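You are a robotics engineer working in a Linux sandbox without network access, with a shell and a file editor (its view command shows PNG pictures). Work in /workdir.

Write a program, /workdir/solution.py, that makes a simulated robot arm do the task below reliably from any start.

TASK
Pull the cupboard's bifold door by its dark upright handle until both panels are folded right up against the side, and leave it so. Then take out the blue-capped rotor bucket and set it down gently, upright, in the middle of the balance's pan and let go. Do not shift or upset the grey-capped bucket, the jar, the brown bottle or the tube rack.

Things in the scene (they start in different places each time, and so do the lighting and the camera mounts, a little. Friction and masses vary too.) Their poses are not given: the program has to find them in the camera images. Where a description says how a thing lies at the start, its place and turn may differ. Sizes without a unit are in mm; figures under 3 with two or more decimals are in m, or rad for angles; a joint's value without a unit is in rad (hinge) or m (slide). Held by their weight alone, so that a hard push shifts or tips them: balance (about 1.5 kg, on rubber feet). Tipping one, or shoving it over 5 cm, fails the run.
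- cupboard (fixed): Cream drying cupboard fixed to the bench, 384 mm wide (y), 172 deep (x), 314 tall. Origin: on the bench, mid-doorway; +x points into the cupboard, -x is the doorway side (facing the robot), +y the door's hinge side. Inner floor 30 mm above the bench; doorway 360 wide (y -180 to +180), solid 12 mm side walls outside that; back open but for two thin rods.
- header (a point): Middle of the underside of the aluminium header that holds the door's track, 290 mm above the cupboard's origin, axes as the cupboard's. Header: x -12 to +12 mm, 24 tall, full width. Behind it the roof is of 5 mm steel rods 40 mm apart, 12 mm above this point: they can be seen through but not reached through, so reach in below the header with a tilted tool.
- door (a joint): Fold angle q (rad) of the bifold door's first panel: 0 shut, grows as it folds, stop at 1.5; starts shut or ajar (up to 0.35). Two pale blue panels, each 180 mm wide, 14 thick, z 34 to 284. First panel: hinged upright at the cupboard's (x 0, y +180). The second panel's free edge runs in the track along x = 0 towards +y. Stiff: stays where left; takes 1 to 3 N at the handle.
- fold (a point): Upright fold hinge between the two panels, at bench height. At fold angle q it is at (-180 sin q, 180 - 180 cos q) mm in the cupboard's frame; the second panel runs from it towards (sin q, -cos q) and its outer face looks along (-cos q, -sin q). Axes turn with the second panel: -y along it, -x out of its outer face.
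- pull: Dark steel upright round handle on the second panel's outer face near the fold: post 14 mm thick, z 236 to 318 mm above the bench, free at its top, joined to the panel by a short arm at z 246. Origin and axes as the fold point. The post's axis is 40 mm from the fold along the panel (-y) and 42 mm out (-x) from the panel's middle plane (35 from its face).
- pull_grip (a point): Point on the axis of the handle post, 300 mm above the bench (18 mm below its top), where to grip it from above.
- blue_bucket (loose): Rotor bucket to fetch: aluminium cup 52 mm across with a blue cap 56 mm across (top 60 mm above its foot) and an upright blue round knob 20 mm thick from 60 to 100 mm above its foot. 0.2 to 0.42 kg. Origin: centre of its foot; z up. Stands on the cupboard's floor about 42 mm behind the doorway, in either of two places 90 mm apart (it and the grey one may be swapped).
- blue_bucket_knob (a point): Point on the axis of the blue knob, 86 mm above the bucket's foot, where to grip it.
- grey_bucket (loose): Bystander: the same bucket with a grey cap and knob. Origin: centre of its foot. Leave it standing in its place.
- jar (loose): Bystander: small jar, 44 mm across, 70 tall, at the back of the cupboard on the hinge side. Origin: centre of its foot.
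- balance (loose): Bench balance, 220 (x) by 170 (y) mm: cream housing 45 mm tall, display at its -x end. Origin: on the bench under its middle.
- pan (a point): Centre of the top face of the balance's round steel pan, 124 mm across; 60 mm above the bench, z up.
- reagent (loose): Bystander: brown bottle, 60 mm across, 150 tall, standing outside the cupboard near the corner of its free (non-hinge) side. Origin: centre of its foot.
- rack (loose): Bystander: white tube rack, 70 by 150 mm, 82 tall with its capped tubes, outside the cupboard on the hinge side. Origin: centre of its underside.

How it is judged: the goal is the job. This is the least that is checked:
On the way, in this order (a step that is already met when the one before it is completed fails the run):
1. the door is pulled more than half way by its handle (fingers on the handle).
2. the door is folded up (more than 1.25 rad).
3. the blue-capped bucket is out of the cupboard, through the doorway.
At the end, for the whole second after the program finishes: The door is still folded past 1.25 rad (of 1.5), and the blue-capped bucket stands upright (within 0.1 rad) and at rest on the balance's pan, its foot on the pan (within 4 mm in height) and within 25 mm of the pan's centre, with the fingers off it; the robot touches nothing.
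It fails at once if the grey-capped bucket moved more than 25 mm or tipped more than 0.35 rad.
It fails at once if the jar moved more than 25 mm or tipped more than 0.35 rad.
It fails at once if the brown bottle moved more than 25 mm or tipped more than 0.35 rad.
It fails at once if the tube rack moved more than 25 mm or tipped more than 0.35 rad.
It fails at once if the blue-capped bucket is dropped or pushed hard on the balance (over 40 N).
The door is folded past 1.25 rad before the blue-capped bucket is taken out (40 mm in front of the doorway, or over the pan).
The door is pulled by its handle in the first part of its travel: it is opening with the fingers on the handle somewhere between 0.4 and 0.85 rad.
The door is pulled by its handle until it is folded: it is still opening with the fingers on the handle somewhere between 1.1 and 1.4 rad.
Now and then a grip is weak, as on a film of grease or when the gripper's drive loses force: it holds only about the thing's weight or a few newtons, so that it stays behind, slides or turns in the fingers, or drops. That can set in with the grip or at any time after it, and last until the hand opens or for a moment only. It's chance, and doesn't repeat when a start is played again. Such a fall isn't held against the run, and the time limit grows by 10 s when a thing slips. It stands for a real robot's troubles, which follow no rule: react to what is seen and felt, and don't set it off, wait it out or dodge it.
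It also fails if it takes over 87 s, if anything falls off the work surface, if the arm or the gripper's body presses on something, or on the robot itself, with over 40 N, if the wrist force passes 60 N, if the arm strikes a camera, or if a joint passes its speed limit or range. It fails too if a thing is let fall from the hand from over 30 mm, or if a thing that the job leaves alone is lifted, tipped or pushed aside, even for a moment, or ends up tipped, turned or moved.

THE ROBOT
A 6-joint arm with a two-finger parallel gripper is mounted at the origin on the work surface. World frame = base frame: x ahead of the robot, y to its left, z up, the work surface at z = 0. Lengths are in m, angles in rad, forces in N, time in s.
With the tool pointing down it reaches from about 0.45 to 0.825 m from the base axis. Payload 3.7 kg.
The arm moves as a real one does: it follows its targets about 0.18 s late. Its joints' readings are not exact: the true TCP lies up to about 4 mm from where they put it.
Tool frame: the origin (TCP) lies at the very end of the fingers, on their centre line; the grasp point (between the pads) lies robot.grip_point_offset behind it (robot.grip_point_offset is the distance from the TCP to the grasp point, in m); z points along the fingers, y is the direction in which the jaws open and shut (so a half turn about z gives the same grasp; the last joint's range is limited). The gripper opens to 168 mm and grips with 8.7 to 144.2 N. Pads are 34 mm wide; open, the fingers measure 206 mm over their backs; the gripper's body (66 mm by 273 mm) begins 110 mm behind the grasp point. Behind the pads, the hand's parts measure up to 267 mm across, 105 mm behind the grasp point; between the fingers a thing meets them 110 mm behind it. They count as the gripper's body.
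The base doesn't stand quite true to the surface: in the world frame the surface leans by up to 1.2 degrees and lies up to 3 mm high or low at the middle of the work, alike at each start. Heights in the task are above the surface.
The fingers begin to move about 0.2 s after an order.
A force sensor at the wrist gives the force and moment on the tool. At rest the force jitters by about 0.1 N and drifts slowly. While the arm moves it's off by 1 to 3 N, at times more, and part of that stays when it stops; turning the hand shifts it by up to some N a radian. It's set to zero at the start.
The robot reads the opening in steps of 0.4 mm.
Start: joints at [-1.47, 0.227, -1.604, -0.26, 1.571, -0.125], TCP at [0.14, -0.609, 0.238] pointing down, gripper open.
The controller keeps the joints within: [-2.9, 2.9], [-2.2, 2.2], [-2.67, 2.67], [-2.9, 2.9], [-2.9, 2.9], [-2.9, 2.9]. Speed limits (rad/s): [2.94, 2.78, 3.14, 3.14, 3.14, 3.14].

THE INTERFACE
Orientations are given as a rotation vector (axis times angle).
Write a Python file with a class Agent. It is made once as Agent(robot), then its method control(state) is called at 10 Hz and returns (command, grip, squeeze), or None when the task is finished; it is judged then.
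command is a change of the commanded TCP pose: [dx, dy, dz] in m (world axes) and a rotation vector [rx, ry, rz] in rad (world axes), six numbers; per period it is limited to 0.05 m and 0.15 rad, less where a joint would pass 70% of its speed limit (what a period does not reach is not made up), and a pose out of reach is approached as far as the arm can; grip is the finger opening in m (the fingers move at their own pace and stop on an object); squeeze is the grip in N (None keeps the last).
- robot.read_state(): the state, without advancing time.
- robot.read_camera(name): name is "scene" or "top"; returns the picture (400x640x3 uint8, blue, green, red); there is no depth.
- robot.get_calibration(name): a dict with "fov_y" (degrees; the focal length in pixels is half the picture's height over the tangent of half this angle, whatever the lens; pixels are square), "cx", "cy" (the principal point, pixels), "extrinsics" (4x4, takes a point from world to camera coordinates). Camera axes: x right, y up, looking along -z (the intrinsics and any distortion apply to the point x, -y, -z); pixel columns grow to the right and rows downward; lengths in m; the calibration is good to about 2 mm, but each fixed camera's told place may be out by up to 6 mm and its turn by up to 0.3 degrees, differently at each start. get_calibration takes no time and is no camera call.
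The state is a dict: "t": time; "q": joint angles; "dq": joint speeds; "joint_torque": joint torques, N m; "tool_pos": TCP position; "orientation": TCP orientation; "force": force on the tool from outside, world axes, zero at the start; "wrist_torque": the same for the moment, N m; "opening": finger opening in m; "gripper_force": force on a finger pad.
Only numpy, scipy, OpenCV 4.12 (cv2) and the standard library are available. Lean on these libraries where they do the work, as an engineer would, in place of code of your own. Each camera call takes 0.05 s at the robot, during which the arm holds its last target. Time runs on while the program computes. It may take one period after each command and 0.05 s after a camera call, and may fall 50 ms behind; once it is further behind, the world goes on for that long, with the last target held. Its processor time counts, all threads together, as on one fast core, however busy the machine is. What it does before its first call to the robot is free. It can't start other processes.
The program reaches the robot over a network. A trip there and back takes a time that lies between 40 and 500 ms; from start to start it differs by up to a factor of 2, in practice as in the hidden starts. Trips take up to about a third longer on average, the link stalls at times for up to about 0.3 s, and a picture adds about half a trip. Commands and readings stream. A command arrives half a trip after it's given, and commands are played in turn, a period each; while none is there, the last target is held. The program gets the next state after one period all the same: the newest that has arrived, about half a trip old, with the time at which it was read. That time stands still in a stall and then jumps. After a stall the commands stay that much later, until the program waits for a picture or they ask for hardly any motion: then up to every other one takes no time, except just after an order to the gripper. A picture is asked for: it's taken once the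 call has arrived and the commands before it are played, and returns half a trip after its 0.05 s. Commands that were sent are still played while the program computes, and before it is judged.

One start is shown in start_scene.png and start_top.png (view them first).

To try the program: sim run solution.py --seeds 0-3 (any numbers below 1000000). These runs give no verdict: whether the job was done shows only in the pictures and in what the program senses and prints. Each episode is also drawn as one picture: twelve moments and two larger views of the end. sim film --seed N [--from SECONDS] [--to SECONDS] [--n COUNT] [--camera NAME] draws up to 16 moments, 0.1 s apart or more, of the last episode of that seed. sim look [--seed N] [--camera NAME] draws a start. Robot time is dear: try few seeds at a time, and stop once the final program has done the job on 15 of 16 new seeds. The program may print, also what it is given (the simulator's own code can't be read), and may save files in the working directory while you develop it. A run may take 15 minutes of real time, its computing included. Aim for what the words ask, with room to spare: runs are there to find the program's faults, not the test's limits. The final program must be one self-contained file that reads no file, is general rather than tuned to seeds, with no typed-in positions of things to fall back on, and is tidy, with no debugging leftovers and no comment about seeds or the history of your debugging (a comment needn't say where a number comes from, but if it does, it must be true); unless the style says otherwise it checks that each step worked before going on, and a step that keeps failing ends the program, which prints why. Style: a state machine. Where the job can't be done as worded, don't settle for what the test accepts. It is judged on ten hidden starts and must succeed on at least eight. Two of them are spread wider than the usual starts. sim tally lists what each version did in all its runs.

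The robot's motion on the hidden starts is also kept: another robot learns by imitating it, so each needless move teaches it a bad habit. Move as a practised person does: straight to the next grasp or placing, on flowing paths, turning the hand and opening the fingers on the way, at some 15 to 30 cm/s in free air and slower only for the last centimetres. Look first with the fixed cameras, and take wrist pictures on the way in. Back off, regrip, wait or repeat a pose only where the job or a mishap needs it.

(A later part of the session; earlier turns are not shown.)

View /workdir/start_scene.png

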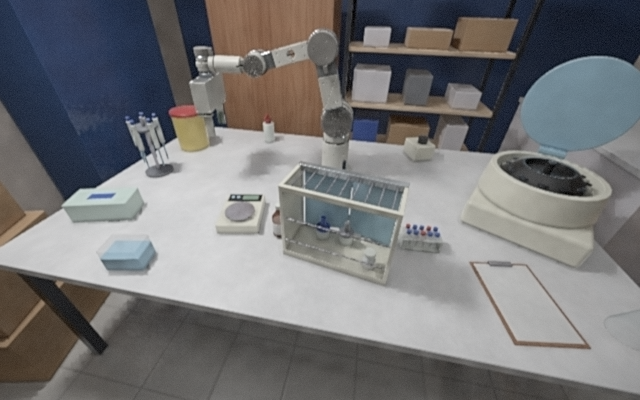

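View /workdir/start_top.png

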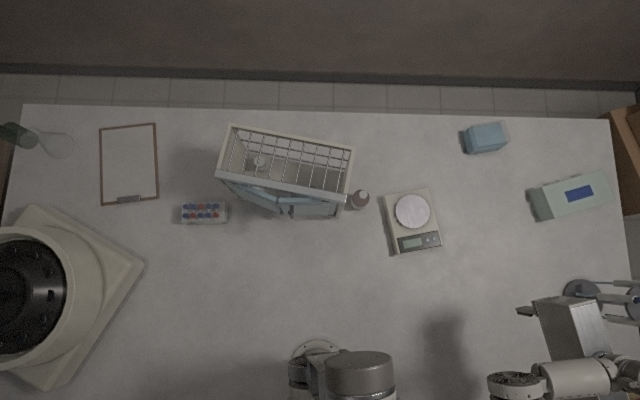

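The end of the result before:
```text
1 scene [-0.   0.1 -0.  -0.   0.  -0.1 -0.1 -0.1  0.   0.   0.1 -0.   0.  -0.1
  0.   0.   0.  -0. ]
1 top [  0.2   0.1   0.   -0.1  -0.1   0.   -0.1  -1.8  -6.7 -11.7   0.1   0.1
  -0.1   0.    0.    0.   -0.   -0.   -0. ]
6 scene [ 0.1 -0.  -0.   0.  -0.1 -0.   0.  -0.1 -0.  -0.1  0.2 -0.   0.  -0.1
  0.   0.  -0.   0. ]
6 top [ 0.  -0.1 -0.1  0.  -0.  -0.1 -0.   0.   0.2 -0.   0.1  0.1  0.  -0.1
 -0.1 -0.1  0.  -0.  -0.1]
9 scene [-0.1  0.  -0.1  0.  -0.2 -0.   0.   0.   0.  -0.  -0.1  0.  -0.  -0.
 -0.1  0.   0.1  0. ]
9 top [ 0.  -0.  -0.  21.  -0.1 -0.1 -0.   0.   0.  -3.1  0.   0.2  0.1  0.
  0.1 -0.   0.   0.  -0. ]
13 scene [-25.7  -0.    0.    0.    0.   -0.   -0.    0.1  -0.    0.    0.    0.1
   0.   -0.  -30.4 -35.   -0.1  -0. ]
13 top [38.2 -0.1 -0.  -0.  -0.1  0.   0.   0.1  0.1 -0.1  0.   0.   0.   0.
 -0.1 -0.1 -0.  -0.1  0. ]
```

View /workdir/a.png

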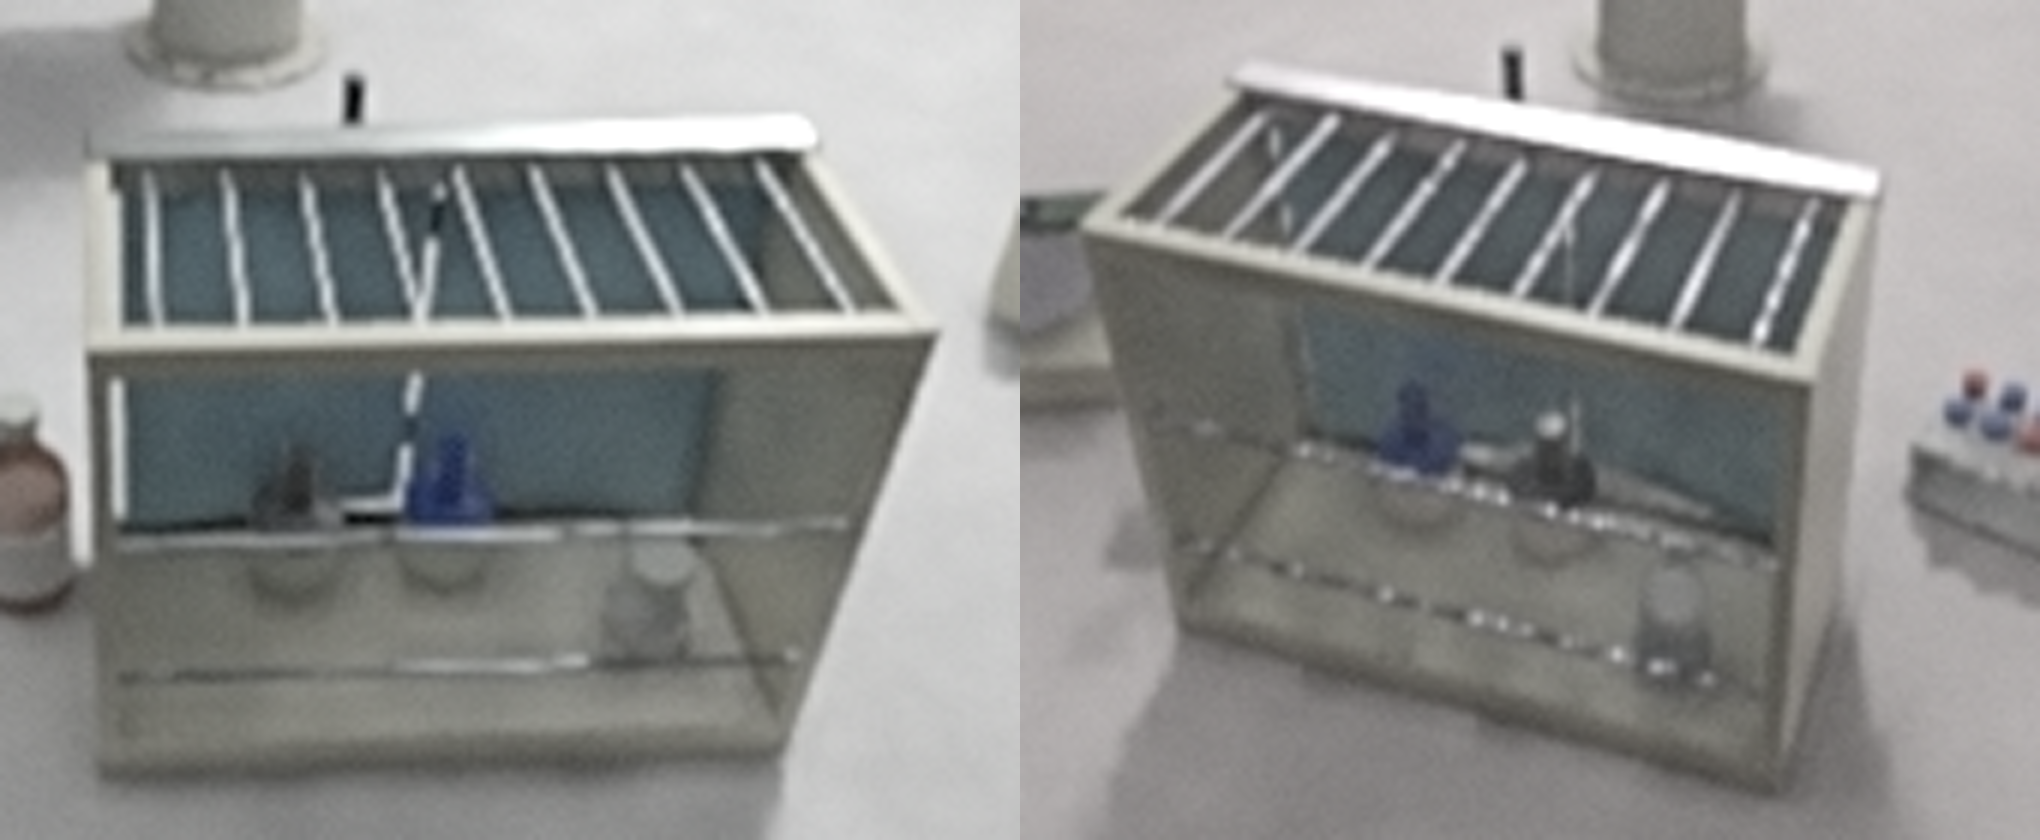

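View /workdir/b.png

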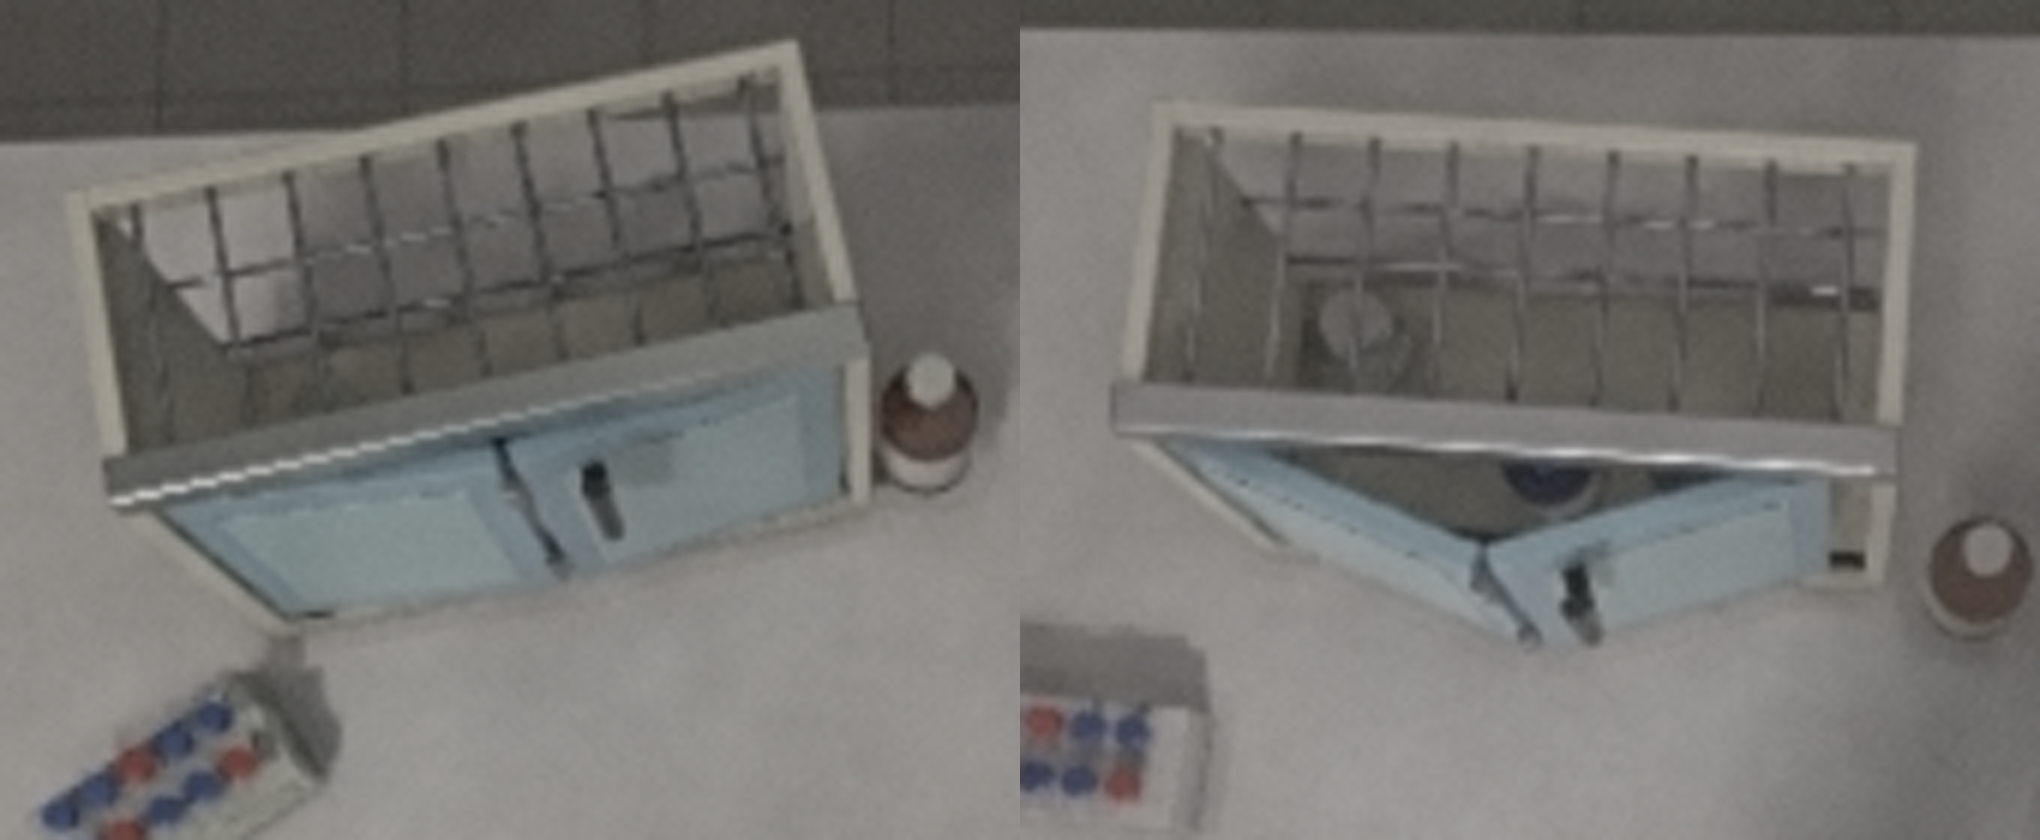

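```bash
cd /workdir; cat > vis0.py <<'EOF'
import pickle,cv2,numpy as np,time
from scipy.spatial.transform import Rotation as Rot
from scipy.optimize import least_squares
from scipy.ndimage import map_coordinates
D=[pickle.load(open('data/p%02d.pkl'%k,'rb')) for k in range(16)]
class Cam:
    def __init__(s,cal):
        f=200/np.tan(np.radians(cal['fov_y'])/2)
        s.K=np.array([[f,0,cal['cx']],[0,f,cal['cy']],[0,0,1]])
        E=np.diag([1,-1,-1])@np.array(cal['extrinsics'])[:3]
        s.R=E[:,:3]; s.c=-s.R.T@E[:,3]
    def moved(s,e):
        o=object.__new__(Cam); o.K=s.K; o.c=s.c+e[:3]; o.R=s.R@Rot.from_rotvec(e[3:]).as_matrix(); return o
    def proj(s,P):
        u=(P-s.c)@s.R.T@s.K.T; return u[...,:2]/u[...,2:]
def rz(a): return np.array([[np.cos(a),-np.sin(a),0],[np.sin(a),np.cos(a),0],[0,0,1]])
def lab(im): return cv2.cvtColor(im.astype(np.float32)/255,cv2.COLOR_BGR2Lab)
def rect(cam,im,o,R,px,n):
    A=np.c_[R[:,0]*px,R[:,1]*px,o-R[:,0]*px*n[0]/2-R[:,1]*px*n[1]/2-cam.c]
    return cv2.warpPerspective(im,cam.K@cam.R@A,n,flags=cv2.INTER_LINEAR|cv2.WARP_INVERSE_MAP,borderMode=cv2.BORDER_REPLICATE)
def coarse(cam,im):
    L=cv2.GaussianBlur(lab(im),(0,0),.7)*np.float32([1,2,2]); px=.003; n=(260,320); o=np.array([.7,0,.308]); best=(0,)
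    for yaw in np.arange(-.6,.61,.025):
        r=rect(cam,L,o,rz(yaw),px,n)
        gx=np.linalg.norm(cv2.Sobel(r,-1,1,0),axis=2)/8; gy=np.linalg.norm(cv2.Sobel(r,-1,0,1),axis=2)/8
        ex=np.clip(gx-gy,0,2); ey=np.clip(gy-gx,0,2)
        tx=np.zeros((129,58),np.float32); ty=tx.copy()
        tx[:,[0,8,53,57]]=1; ty[[0,4,124,128],8:]=2
        sc=cv2.matchTemplate(ex,tx,cv2.TM_CCORR)+cv2.matchTemplate(ey,ty,cv2.TM_CCORR)
        _,m,_,(i,j)=cv2.minMaxLoc(sc)
        if m>best[0]: best=(m/(tx.sum()+ty.sum())/2,*(o+rz(yaw)@[(i+4-n[0]/2)*px,(j+64-n[1]/2)*px,0])[:2],yaw); best=(m,)+best[1:]
    return best
if __name__=='__main__':
  C=[]
  for d in D:
    t=time.process_time(); a=coarse(Cam(d['top_cal']),d['top']); t=time.process_time()-t
    b=coarse(Cam(d['scene_cal']),d['scene']); print(np.round(a,3),np.round(b,3),round(t,2)); C.append((a[1:],b[1:]))
  np.save('coarse.npy',C)
EOF
python3 vis0.py
```

```text
[ 1.706025e+03  5.460000e-01  9.900000e-02 -2.000000e-01] [ 1.331899e+03  5.210000e-01  9.000000e-02 -1.750000e-01] 0.43
[1.689773e+03 6.420000e-01 1.880000e-01 1.750000e-01] [1.507103e+03 6.460000e-01 1.760000e-01 2.000000e-01] 0.36
[ 1.404265e+03  5.880000e-01  5.300000e-02 -1.750000e-01] [ 1.351482e+03  5.770000e-01  5.500000e-02 -1.250000e-01] 0.37
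[1.606028e+03 6.300000e-01 1.420000e-01 2.500000e-02] [1.613431e+03 6.240000e-01 1.430000e-01 5.000000e-02] 0.34
[ 1.688747e+03  6.360000e-01 -1.000000e-03 -1.750000e-01] [ 1.520826e+03  6.280000e-01  6.000000e-03 -1.250000e-01] 0.32
[ 1.504799e+03  6.360000e-01  8.200000e-02 -1.000000e-01] [ 1.554508e+03  6.340000e-01  8.000000e-02 -7.500000e-02] 0.33
[ 1.677351e+03  5.960000e-01  1.430000e-01 -5.000000e-02] [ 1.465922e+03  5.920000e-01  1.410000e-01 -2.500000e-02] 0.34
[1.63039e+03 5.75000e-01 1.02000e-01 1.00000e-01] [1.335243e+03 5.750000e-01 1.020000e-01 1.250000e-01] 0.38
[ 1.412311e+03  5.070000e-01  3.100000e-02 -1.000000e-01] [ 1.387703e+03  4.990000e-01  3.700000e-02 -1.250000e-01] 0.31
[1.613167e+03 6.430000e-01 1.180000e-01 1.000000e-01] [1.594617e+03 6.280000e-01 1.180000e-01 1.250000e-01] 0.34
[ 1.687582e+03  5.620000e-01 -5.200000e-02 -1.500000e-01] [ 1.402907e+03  5.640000e-01 -4.600000e-02 -1.250000e-01] 0.31
[ 1.613166e+03  5.390000e-01  1.640000e-01 -1.000000e-01] [ 1.49126e+03  5.26000e-01  1.61000e-01 -7.50000e-02] 0.32
[ 1.669489e+03  6.600000e-01 -4.000000e-03 -1.250000e-01] [ 1.468786e+03  6.670000e-01  3.000000e-03 -1.000000e-01] 0.33
[ 1.615811e+03  4.840000e-01  1.600000e-01 -2.000000e-01] [ 1.443248e+03  4.820000e-01  1.600000e-01 -1.750000e-01] 0.43
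[1.535282e+03 6.030000e-01 1.190000e-01 1.500000e-01] [1.510537e+03 5.980000e-01 1.130000e-01 1.750000e-01] 0.4
[ 1.537295e+03  5.280000e-01  4.100000e-02 -2.000000e-01] [ 1.595653e+03  5.320000e-01  3.400000e-02 -1.500000e-01] 0.31
```

```bash
cd /workdir; cat > vis1.py <<'EOF'
from vis0 import *
import sys
C=np.load('coarse.npy')
names=['H','xb','xf','wo','wi','bw','bh','hw','hx','fl']
G0=np.array([.308,.160,-.012,.192,.180,.012,.014,.194,.012,.030])
def model(g):
    H,xb,xf,wo,wi,bw,bh,hw,hx,fl=g
    boxes=[((xf,wi,0),(xb,wo,H)),((xf,-wo,0),(xb,-wi,H)),((xb-bw,-wi,H-bh),(xb,wi,H)),((-hx,-hw,.29),(hx,hw,.314)),((xf,-wi,0),(xb,wi,fl))]
    E=[((xb,-wo,H),(xb,wo,H)),((xb-bw,-wi,H),(xb-bw,wi,H)),((xb,-wi,H-bh),(xb,wi,H-bh)),((xb,-wo,0),(xb,wo,0)),
       ((hx,-hw,.314),(hx,hw,.314)),((-hx,-hw,.314),(-hx,hw,.314))]
    for s in (1,-1):
        E+=[((.012,s*wo,H),(xb,s*wo,H)),((.012,s*wi,H),(xb-bw,s*wi,H)),((xb,s*wo,0),(xb,s*wo,H)),((xf,s*wo,0),(xf,s*wo,.29)),((xb,s*wi,fl),(xb,s*wi,H-bh)),((xf,s*wo,0),(xb,s*wo,0)),((-hx,s*hw,.314),(hx,s*hw,.314))]
    return np.array(boxes),np.array(E)
B0,E0=model(G0)
idx=[];ts=[]
for i,(a,b) in enumerate(E0):
    n=max(2,int(np.linalg.norm(b-a)/.01)); idx+=[i]*n; ts+=list((np.arange(n)+1)/(n+1))
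idx=np.array(idx);ts=np.array(ts)[:,None]
def pts(g):
    B,E=model(g); return E[idx,0]*(1-ts)+E[idx,1]*ts,(E[idx,1]-E[idx,0]),B
def frame(p,tb):
    R=Rot.from_rotvec([tb[1],-tb[0],0]).as_matrix()@rz(p[2]); return R,np.array([p[0],p[1],tb[2]+tb[0]*(p[0]-.6)+tb[1]*p[1]])
def visible(P,eye,B):
    d=eye-P; a=(B[:,None,0]+3e-4-P)/d; b=(B[:,None,1]-3e-4-P)/d
    lo=np.minimum(a,b).max(2); hi=np.maximum(a,b).min(2)
    return ~((hi>lo)&(hi>0)).any(0)
def measure(cam,L,p,tb,g,rng):
    P,T,B=pts(g); R,o=frame(p,tb); v=visible(P,R.T@(cam.c-o),B)
    u=cam.proj(P@R.T+o); t=cam.proj((P+.01*T)@R.T+o)-u; t/=np.linalg.norm(t,axis=1)[:,None]; n=t[:,::-1]*[1,-1]
    s=np.arange(-rng-.75,rng+.76,.25)
    pr=sum(cv2.remap(L,(u[:,None]+s[:,None]*n[:,None]+k*t[:,None]).astype(np.float32),None,cv2.INTER_CUBIC) for k in (-1.5,-.5,.5,1.5))/4
    gr=np.linalg.norm(pr[:,4:]-pr[:,:-4],axis=2); s=s[2:-2]
    pk=(gr[:,1:-1]>=gr[:,2:])&(gr[:,1:-1]>=gr[:,:-2])
    sc=pk*np.minimum(gr[:,1:-1],6)*np.exp(-.5*(s[1:-1]/rng)**2); j=sc.argmax(1)+1; r=np.arange(len(j))
    a,b,c=gr[r,j-1],gr[r,j],gr[r,j+1]
    off=s[j]+.125*(a-c)/np.minimum(a-2*b+c,-1e-6)
    w=v*(sc.max(1)>0)*np.clip((b-1.2)/2,0,1)
    return u+off[:,None]*n,n,w
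def res(cam,p,tb,g,m):
    P,_,_=pts(g); R,o=frame(p,tb); return ((cam.proj(P@R.T+o)-m[0])*m[1]).sum(1)*m[2]
SIG=np.array([.003]*3+[.002]*3)
cams=[[Cam(d[n+'_cal']) for n in ('top','scene')] for d in D]
Ls=[[lab(d[n])*np.float32([1,1.5,1.5]) for n in ('top','scene')] for d in D]
N=16
X=np.zeros((N,15)); g=G0.copy(); tb=np.zeros(3)
for k in range(N):
    ms=[];ps=[]
    for c in (0,1):
        p=C[k,c].copy()
        for rng in (3,3,2,2,1.5):
            m=measure(cams[k][c],Ls[k][c],p,tb,g,rng)
            p=least_squares(lambda p:res(cams[k][c],p,tb,g,m),p,loss='cauchy',f_scale=.7).x
        ms.append(m);ps.append(p)
    print(k,np.round(ps[0],4),np.round(ps[1]-ps[0],4))
    X[k,:3]=ps[0]
    def f(x,ms,k=k,tb=tb,g=g): return np.r_[res(cams[k][0].moved(x[3:9]*SIG),x[:3],tb,g,ms[0]),res(cams[k][1].moved(x[9:]*SIG),x[:3],tb,g,ms[1]),x[3:]*.7]
    X[k]=least_squares(f,X[k],args=(ms,),loss='soft_l1',f_scale=.7,x_scale='jac').x
from scipy.sparse import lil_matrix
for it in range(5):
    MS=[[measure(cams[k][c].moved(X[k,3+6*c:9+6*c]*SIG),Ls[k][c],X[k,:3],tb,g,1.5) for c in (0,1)] for k in range(N)]
    def F(z):
        g,tb,X=z[:10],z[10:13],z[13:].reshape(N,15)
        return np.r_[np.concatenate([f(X[k],MS[k],k,tb,g) for k in range(N)]),(g-G0)/.003,(g[[1,3]]-G0[[1,3]])/.00005]
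    z=np.r_[g,tb,X.ravel()]
    nr=len(f(X[0],MS[0]))
    for _ in range(4):
        r=F(z); J=np.zeros((len(r),len(z)))
        for i in range(13):
            dz=z*0; dz[i]=1e-6; J[:,i]=(F(z+dz)-r)/1e-6
        for i in range(15):
            dz=z*0; dz[13+i::15]=1e-6; dr=(F(z+dz)-r)/1e-6
            for k in range(N): J[k*nr:(k+1)*nr,13+15*k+i]=dr[k*nr:(k+1)*nr]
        w=1/np.sqrt(1+(r/.4)**2); w[-12:]=1
        for k in range(N): w[(k+1)*nr-12:(k+1)*nr]=1
        A=J*w[:,None]; z=z-np.linalg.solve(A.T@A,A.T@(r*w))
    g,tb,X=z[:10],z[10:13],z[13:].reshape(N,15)
    print(dict(zip(names,np.round(g*1000,1).tolist())),np.round(tb,4))
print(np.round(X,3)); print(X[:,3:].mean(0).round(2),X[:,3:].std(0).round(2))
for c in (0,1):
    R=np.array([res(cams[k][c].moved(X[k,3+6*c:9+6*c]*SIG),X[k,:3],tb,g,MS[k][c]) for k in range(N)]); W=np.array([MS[k][c][2] for k in range(N)])
    for i in range(len(E0)):
        r=R[:,idx==i][W[:,idx==i]>.8]
        if len(r)>5: print(c,i,E0[i].round(3).tolist(),len(r),np.median(r).round(2),r.std().round(2))
pickle.dump((g,tb,X),open('fit1.pkl','wb'))
ims=[]
for k in (1,4):
  row=[]
  for c,n in enumerate(('top','scene')):
    cam=cams[k][c].moved(X[k,3+6*c:9+6*c]*SIG); R,o=frame(X[k],tb); u=cam.proj(pts(g)[0]@R.T+o); o0=(u.mean(0)-[85,60]).astype(int)
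    im=cv2.resize(D[k][n][o0[1]:o0[1]+130,o0[0]:o0[0]+170],None,fx=6,fy=6,interpolation=cv2.INTER_CUBIC)
    for p,w in zip(u,MS[k][c][2]):
        if w>0: cv2.circle(im,tuple(((p-o0+.5)*6).astype(int).tolist()),2,(0,0,255),-1)
    row.append(im)
  ims.append(np.hstack(row))
cv2.imwrite('a.png',np.vstack(ims))
EOF
time python3 vis1.py
```

View /workdir/a.png

```text
0 [ 0.5433  0.0984 -0.1974] [-0.0181 -0.0059  0.0379]
1 [0.6412 0.1876 0.1773] [ 0.0098 -0.0099  0.0257]
2 [ 0.5843  0.0522 -0.164 ] [-0.0035  0.0039  0.0302]
3 [0.628  0.1416 0.0324] [-0.0001  0.0022  0.012 ]
4 [ 6.351e-01 -3.000e-04 -1.791e-01] [0.0002 0.0016 0.0631]
5 [ 0.6368  0.0826 -0.0949] [ 0.0019 -0.0035  0.0248]
6 [ 0.5961  0.1431 -0.0496] [ 0.0032 -0.0008  0.0197]
7 [0.5731 0.1032 0.1061] [0.0066 0.0011 0.022 ]
8 [ 0.5062  0.0314 -0.1091] [-0.0018  0.0029  0.0089]
9 [0.6438 0.1181 0.1081] [-0.0095 -0.0001  0.0153]
10 [ 0.5626 -0.0503 -0.1462] [0.0051 0.0052 0.0131]
11 [ 0.5393  0.1632 -0.0979] [-0.0075 -0.0033  0.0146]
12 [ 0.6613 -0.0016 -0.1353] [0.0061 0.0006 0.0056]
13 [ 0.4836  0.1614 -0.1869] [ 0.0019 -0.0044  0.007 ]
14 [0.6004 0.1195 0.1425] [ 0.0008 -0.005   0.0248]
15 [ 0.5283  0.0399 -0.1865] [ 0.0019 -0.0001  0.0111]
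{'H': 310.5, 'xb': 160.0, 'xf': -11.8, 'wo': 192.0, 'wi': 180.2, 'bw': 12.9, 'bh': 17.4, 'hw': 192.5, 'hx': 12.0, 'fl': 30.0} [-0.0005  0.0125 -0.0027]
{'H': 311.0, 'xb': 160.0, 'xf': -12.1, 'wo': 192.0, 'wi': 180.2, 'bw': 13.1, 'bh': 17.8, 'hw': 192.3, 'hx': 12.0, 'fl': 30.0} [-0.0012  0.0139 -0.0035]
{'H': 311.2, 'xb': 160.0, 'xf': -12.2, 'wo': 192.0, 'wi': 180.2, 'bw': 13.1, 'bh': 17.9, 'hw': 192.1, 'hx': 12.0, 'fl': 30.0} [-0.0014  0.0143 -0.0037]
{'H': 311.2, 'xb': 160.0, 'xf': -12.2, 'wo': 192.0, 'wi': 180.2, 'bw': 13.1, 'bh': 17.9, 'hw': 192.0, 'hx': 11.9, 'fl': 30.0} [-0.0015  0.0143 -0.0038]
{'H': 311.2, 'xb': 160.0, 'xf': -12.2, 'wo': 192.0, 'wi': 180.2, 'bw': 13.1, 'bh': 17.9, 'hw': 192.0, 'hx': 11.9, 'fl': 30.0} [-0.0015  0.0143 -0.0038]
[[ 0.537  0.1   -0.194 -1.361 -0.159 -0.852  0.159 -0.355 -0.273  1.357
   0.191 -1.414  0.011  0.925  0.261]
 [ 0.644  0.184  0.181  0.584 -0.974  0.118  1.302  0.508  0.181 -0.583
   0.959  0.925  0.057 -0.775  0.551]
 [ 0.577  0.056 -0.163 -1.343 -0.185 -1.068 -0.662 -1.087  0.21   1.343
   0.181  1.36   1.204 -0.024 -0.202]
 [ 0.626  0.147  0.035 -0.484  0.267 -0.413 -1.094  0.045  0.135  0.484
  -0.265  0.251 -0.774 -0.393 -0.364]
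 [ 0.637  0.003 -0.171 -0.078  0.057  1.157 -0.161  0.168 -0.991  0.079
  -0.063 -0.741  0.539  0.69   0.941]
 [ 0.638  0.085 -0.089  0.318 -0.089  0.344  0.159  0.031 -0.334 -0.319
   0.094 -0.697 -0.238  0.008  0.419]
 [ 0.598  0.148 -0.048  0.465 -0.174 -0.153 -0.882  0.169  0.11  -0.465
   0.181 -0.34   0.006 -0.419  0.055]
 [ 0.574  0.108  0.11   0.015  0.357 -0.684 -0.277  0.503  0.243 -0.014
  -0.361  0.936 -0.217 -0.402 -0.486]
 [ 0.504  0.036 -0.11  -0.378  0.315 -0.371 -0.311 -0.325  0.459  0.376
  -0.303 -0.486  0.184 -0.164 -0.719]
 [ 0.637  0.122  0.111 -1.303 -0.087 -0.06  -0.596 -1.291 -0.439  1.303
   0.088  0.031 -0.027  0.208  0.355]
 [ 0.563 -0.045 -0.143 -0.207  0.703  0.291  0.179  0.112 -0.424  0.207
  -0.706 -0.086  0.843 -0.642 -0.092]
 [ 0.534  0.166 -0.094 -0.886 -0.272 -0.82  -0.287 -1.05   0.127  0.885
   0.28   0.236 -0.821  0.096 -0.027]
 [ 0.661 -0.    -0.129  0.039  0.191  0.071  1.098 -0.281 -0.173 -0.037
  -0.213  1.463  0.042  0.015  0.036]
 [ 0.485  0.162 -0.185  0.387 -0.457 -0.006  0.143  0.16   0.748 -0.387
   0.457  0.021 -0.666  0.268 -0.378]
 [ 0.6    0.12   0.148 -0.267 -0.452 -0.251  0.358  0.21   0.02   0.267
   0.453  0.162  0.459  0.037  0.277]
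 [ 0.525  0.041 -0.184 -0.744 -0.576  0.029 -0.095 -0.397  0.343  0.746
   0.56   1.049  1.17  -0.319 -0.006]]
[-0.33 -0.1  -0.17 -0.06 -0.18 -0.    0.33  0.1   0.17  0.11 -0.06  0.04] [0.63 0.4  0.53 0.62 0.53 0.41 0.63 0.4  0.79 0.6  0.44 0.41]
0 0 [[0.16, -0.192, 0.308], [0.16, 0.192, 0.308]] 499 -0.16 0.3
0 1 [[0.148, -0.18, 0.308], [0.148, 0.18, 0.308]] 572 0.17 0.22
0 4 [[0.012, -0.194, 0.314], [0.012, 0.194, 0.314]] 603 -0.12 0.35
0 5 [[-0.012, -0.194, 0.314], [-0.012, 0.194, 0.314]] 573 0.07 0.31
0 6 [[0.012, 0.192, 0.308], [0.16, 0.192, 0.308]] 193 0.02 0.23
0 7 [[0.012, 0.18, 0.308], [0.148, 0.18, 0.308]] 208 -0.0 0.15
0 9 [[-0.012, 0.192, 0.0], [-0.012, 0.192, 0.29]] 331 0.07 0.54
0 10 [[0.16, 0.18, 0.03], [0.16, 0.18, 0.294]] 293 -0.12 0.53
0 12 [[-0.012, 0.194, 0.314], [0.012, 0.194, 0.314]] 32 0.03 0.46
0 13 [[0.012, -0.192, 0.308], [0.16, -0.192, 0.308]] 187 -0.15 0.23
0 14 [[0.012, -0.18, 0.308], [0.148, -0.18, 0.308]] 193 -0.03 0.22
0 15 [[0.16, -0.192, 0.0], [0.16, -0.192, 0.308]] 9 -0.5 0.18
0 16 [[-0.012, -0.192, 0.0], [-0.012, -0.192, 0.29]] 412 0.09 0.22
0 17 [[0.16, -0.18, 0.03], [0.16, -0.18, 0.294]] 332 0.04 0.49
0 18 [[-0.012, -0.192, 0.0], [0.16, -0.192, 0.0]] 17 0.01 0.22
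0 19 [[-0.012, -0.194, 0.314], [0.012, -0.194, 0.314]] 32 -0.34 0.4
1 0 [[0.16, -0.192, 0.308], [0.16, 0.192, 0.308]] 608 0.2 0.1
1 1 [[0.148, -0.18, 0.308], [0.148, 0.18, 0.308]] 576 -0.56 0.21
1 2 [[0.16, -0.18, 0.294], [0.16, 0.18, 0.294]] 473 -0.01 0.32
1 3 [[0.16, -0.192, 0.0], [0.16, 0.192, 0.0]] 584 0.11 0.39
1 4 [[0.012, -0.194, 0.314], [0.012, 0.194, 0.314]] 604 0.2 0.33
1 5 [[-0.012, -0.194, 0.314], [-0.012, 0.194, 0.314]] 551 -0.48 0.58
1 6 [[0.012, 0.192, 0.308], [0.16, 0.192, 0.308]] 187 -0.03 0.38
1 7 [[0.012, 0.18, 0.308], [0.148, 0.18, 0.308]] 201 0.16 0.2
1 8 [[0.16, 0.192, 0.0], [0.16, 0.192, 0.308]] 427 -0.11 0.3
1 9 [[-0.012, 0.192, 0.0], [-0.012, 0.192, 0.29]] 138 0.03 0.53
1 10 [[0.16, 0.18, 0.03], [0.16, 0.18, 0.294]] 328 0.09 0.41
1 11 [[-0.012, 0.192, 0.0], [0.16, 0.192, 0.0]] 100 0.38 0.55
1 12 [[-0.012, 0.194, 0.314], [0.012, 0.194, 0.314]] 32 -0.09 0.58
1 13 [[0.012, -0.192, 0.308], [0.16, -0.192, 0.308]] 171 -0.03 0.38
1 14 [[0.012, -0.18, 0.308], [0.148, -0.18, 0.308]] 206 -0.19 0.25
1 15 [[0.16, -0.192, 0.0], [0.16, -0.192, 0.308]] 407 0.11 0.39
1 17 [[0.16, -0.18, 0.03], [0.16, -0.18, 0.294]] 316 -0.07 0.33
1 19 [[-0.012, -0.194, 0.314], [0.012, -0.194, 0.314]] 30 0.24 0.62

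real	0m8.130s
user	0m21.920s
sys	0m0.289s
```

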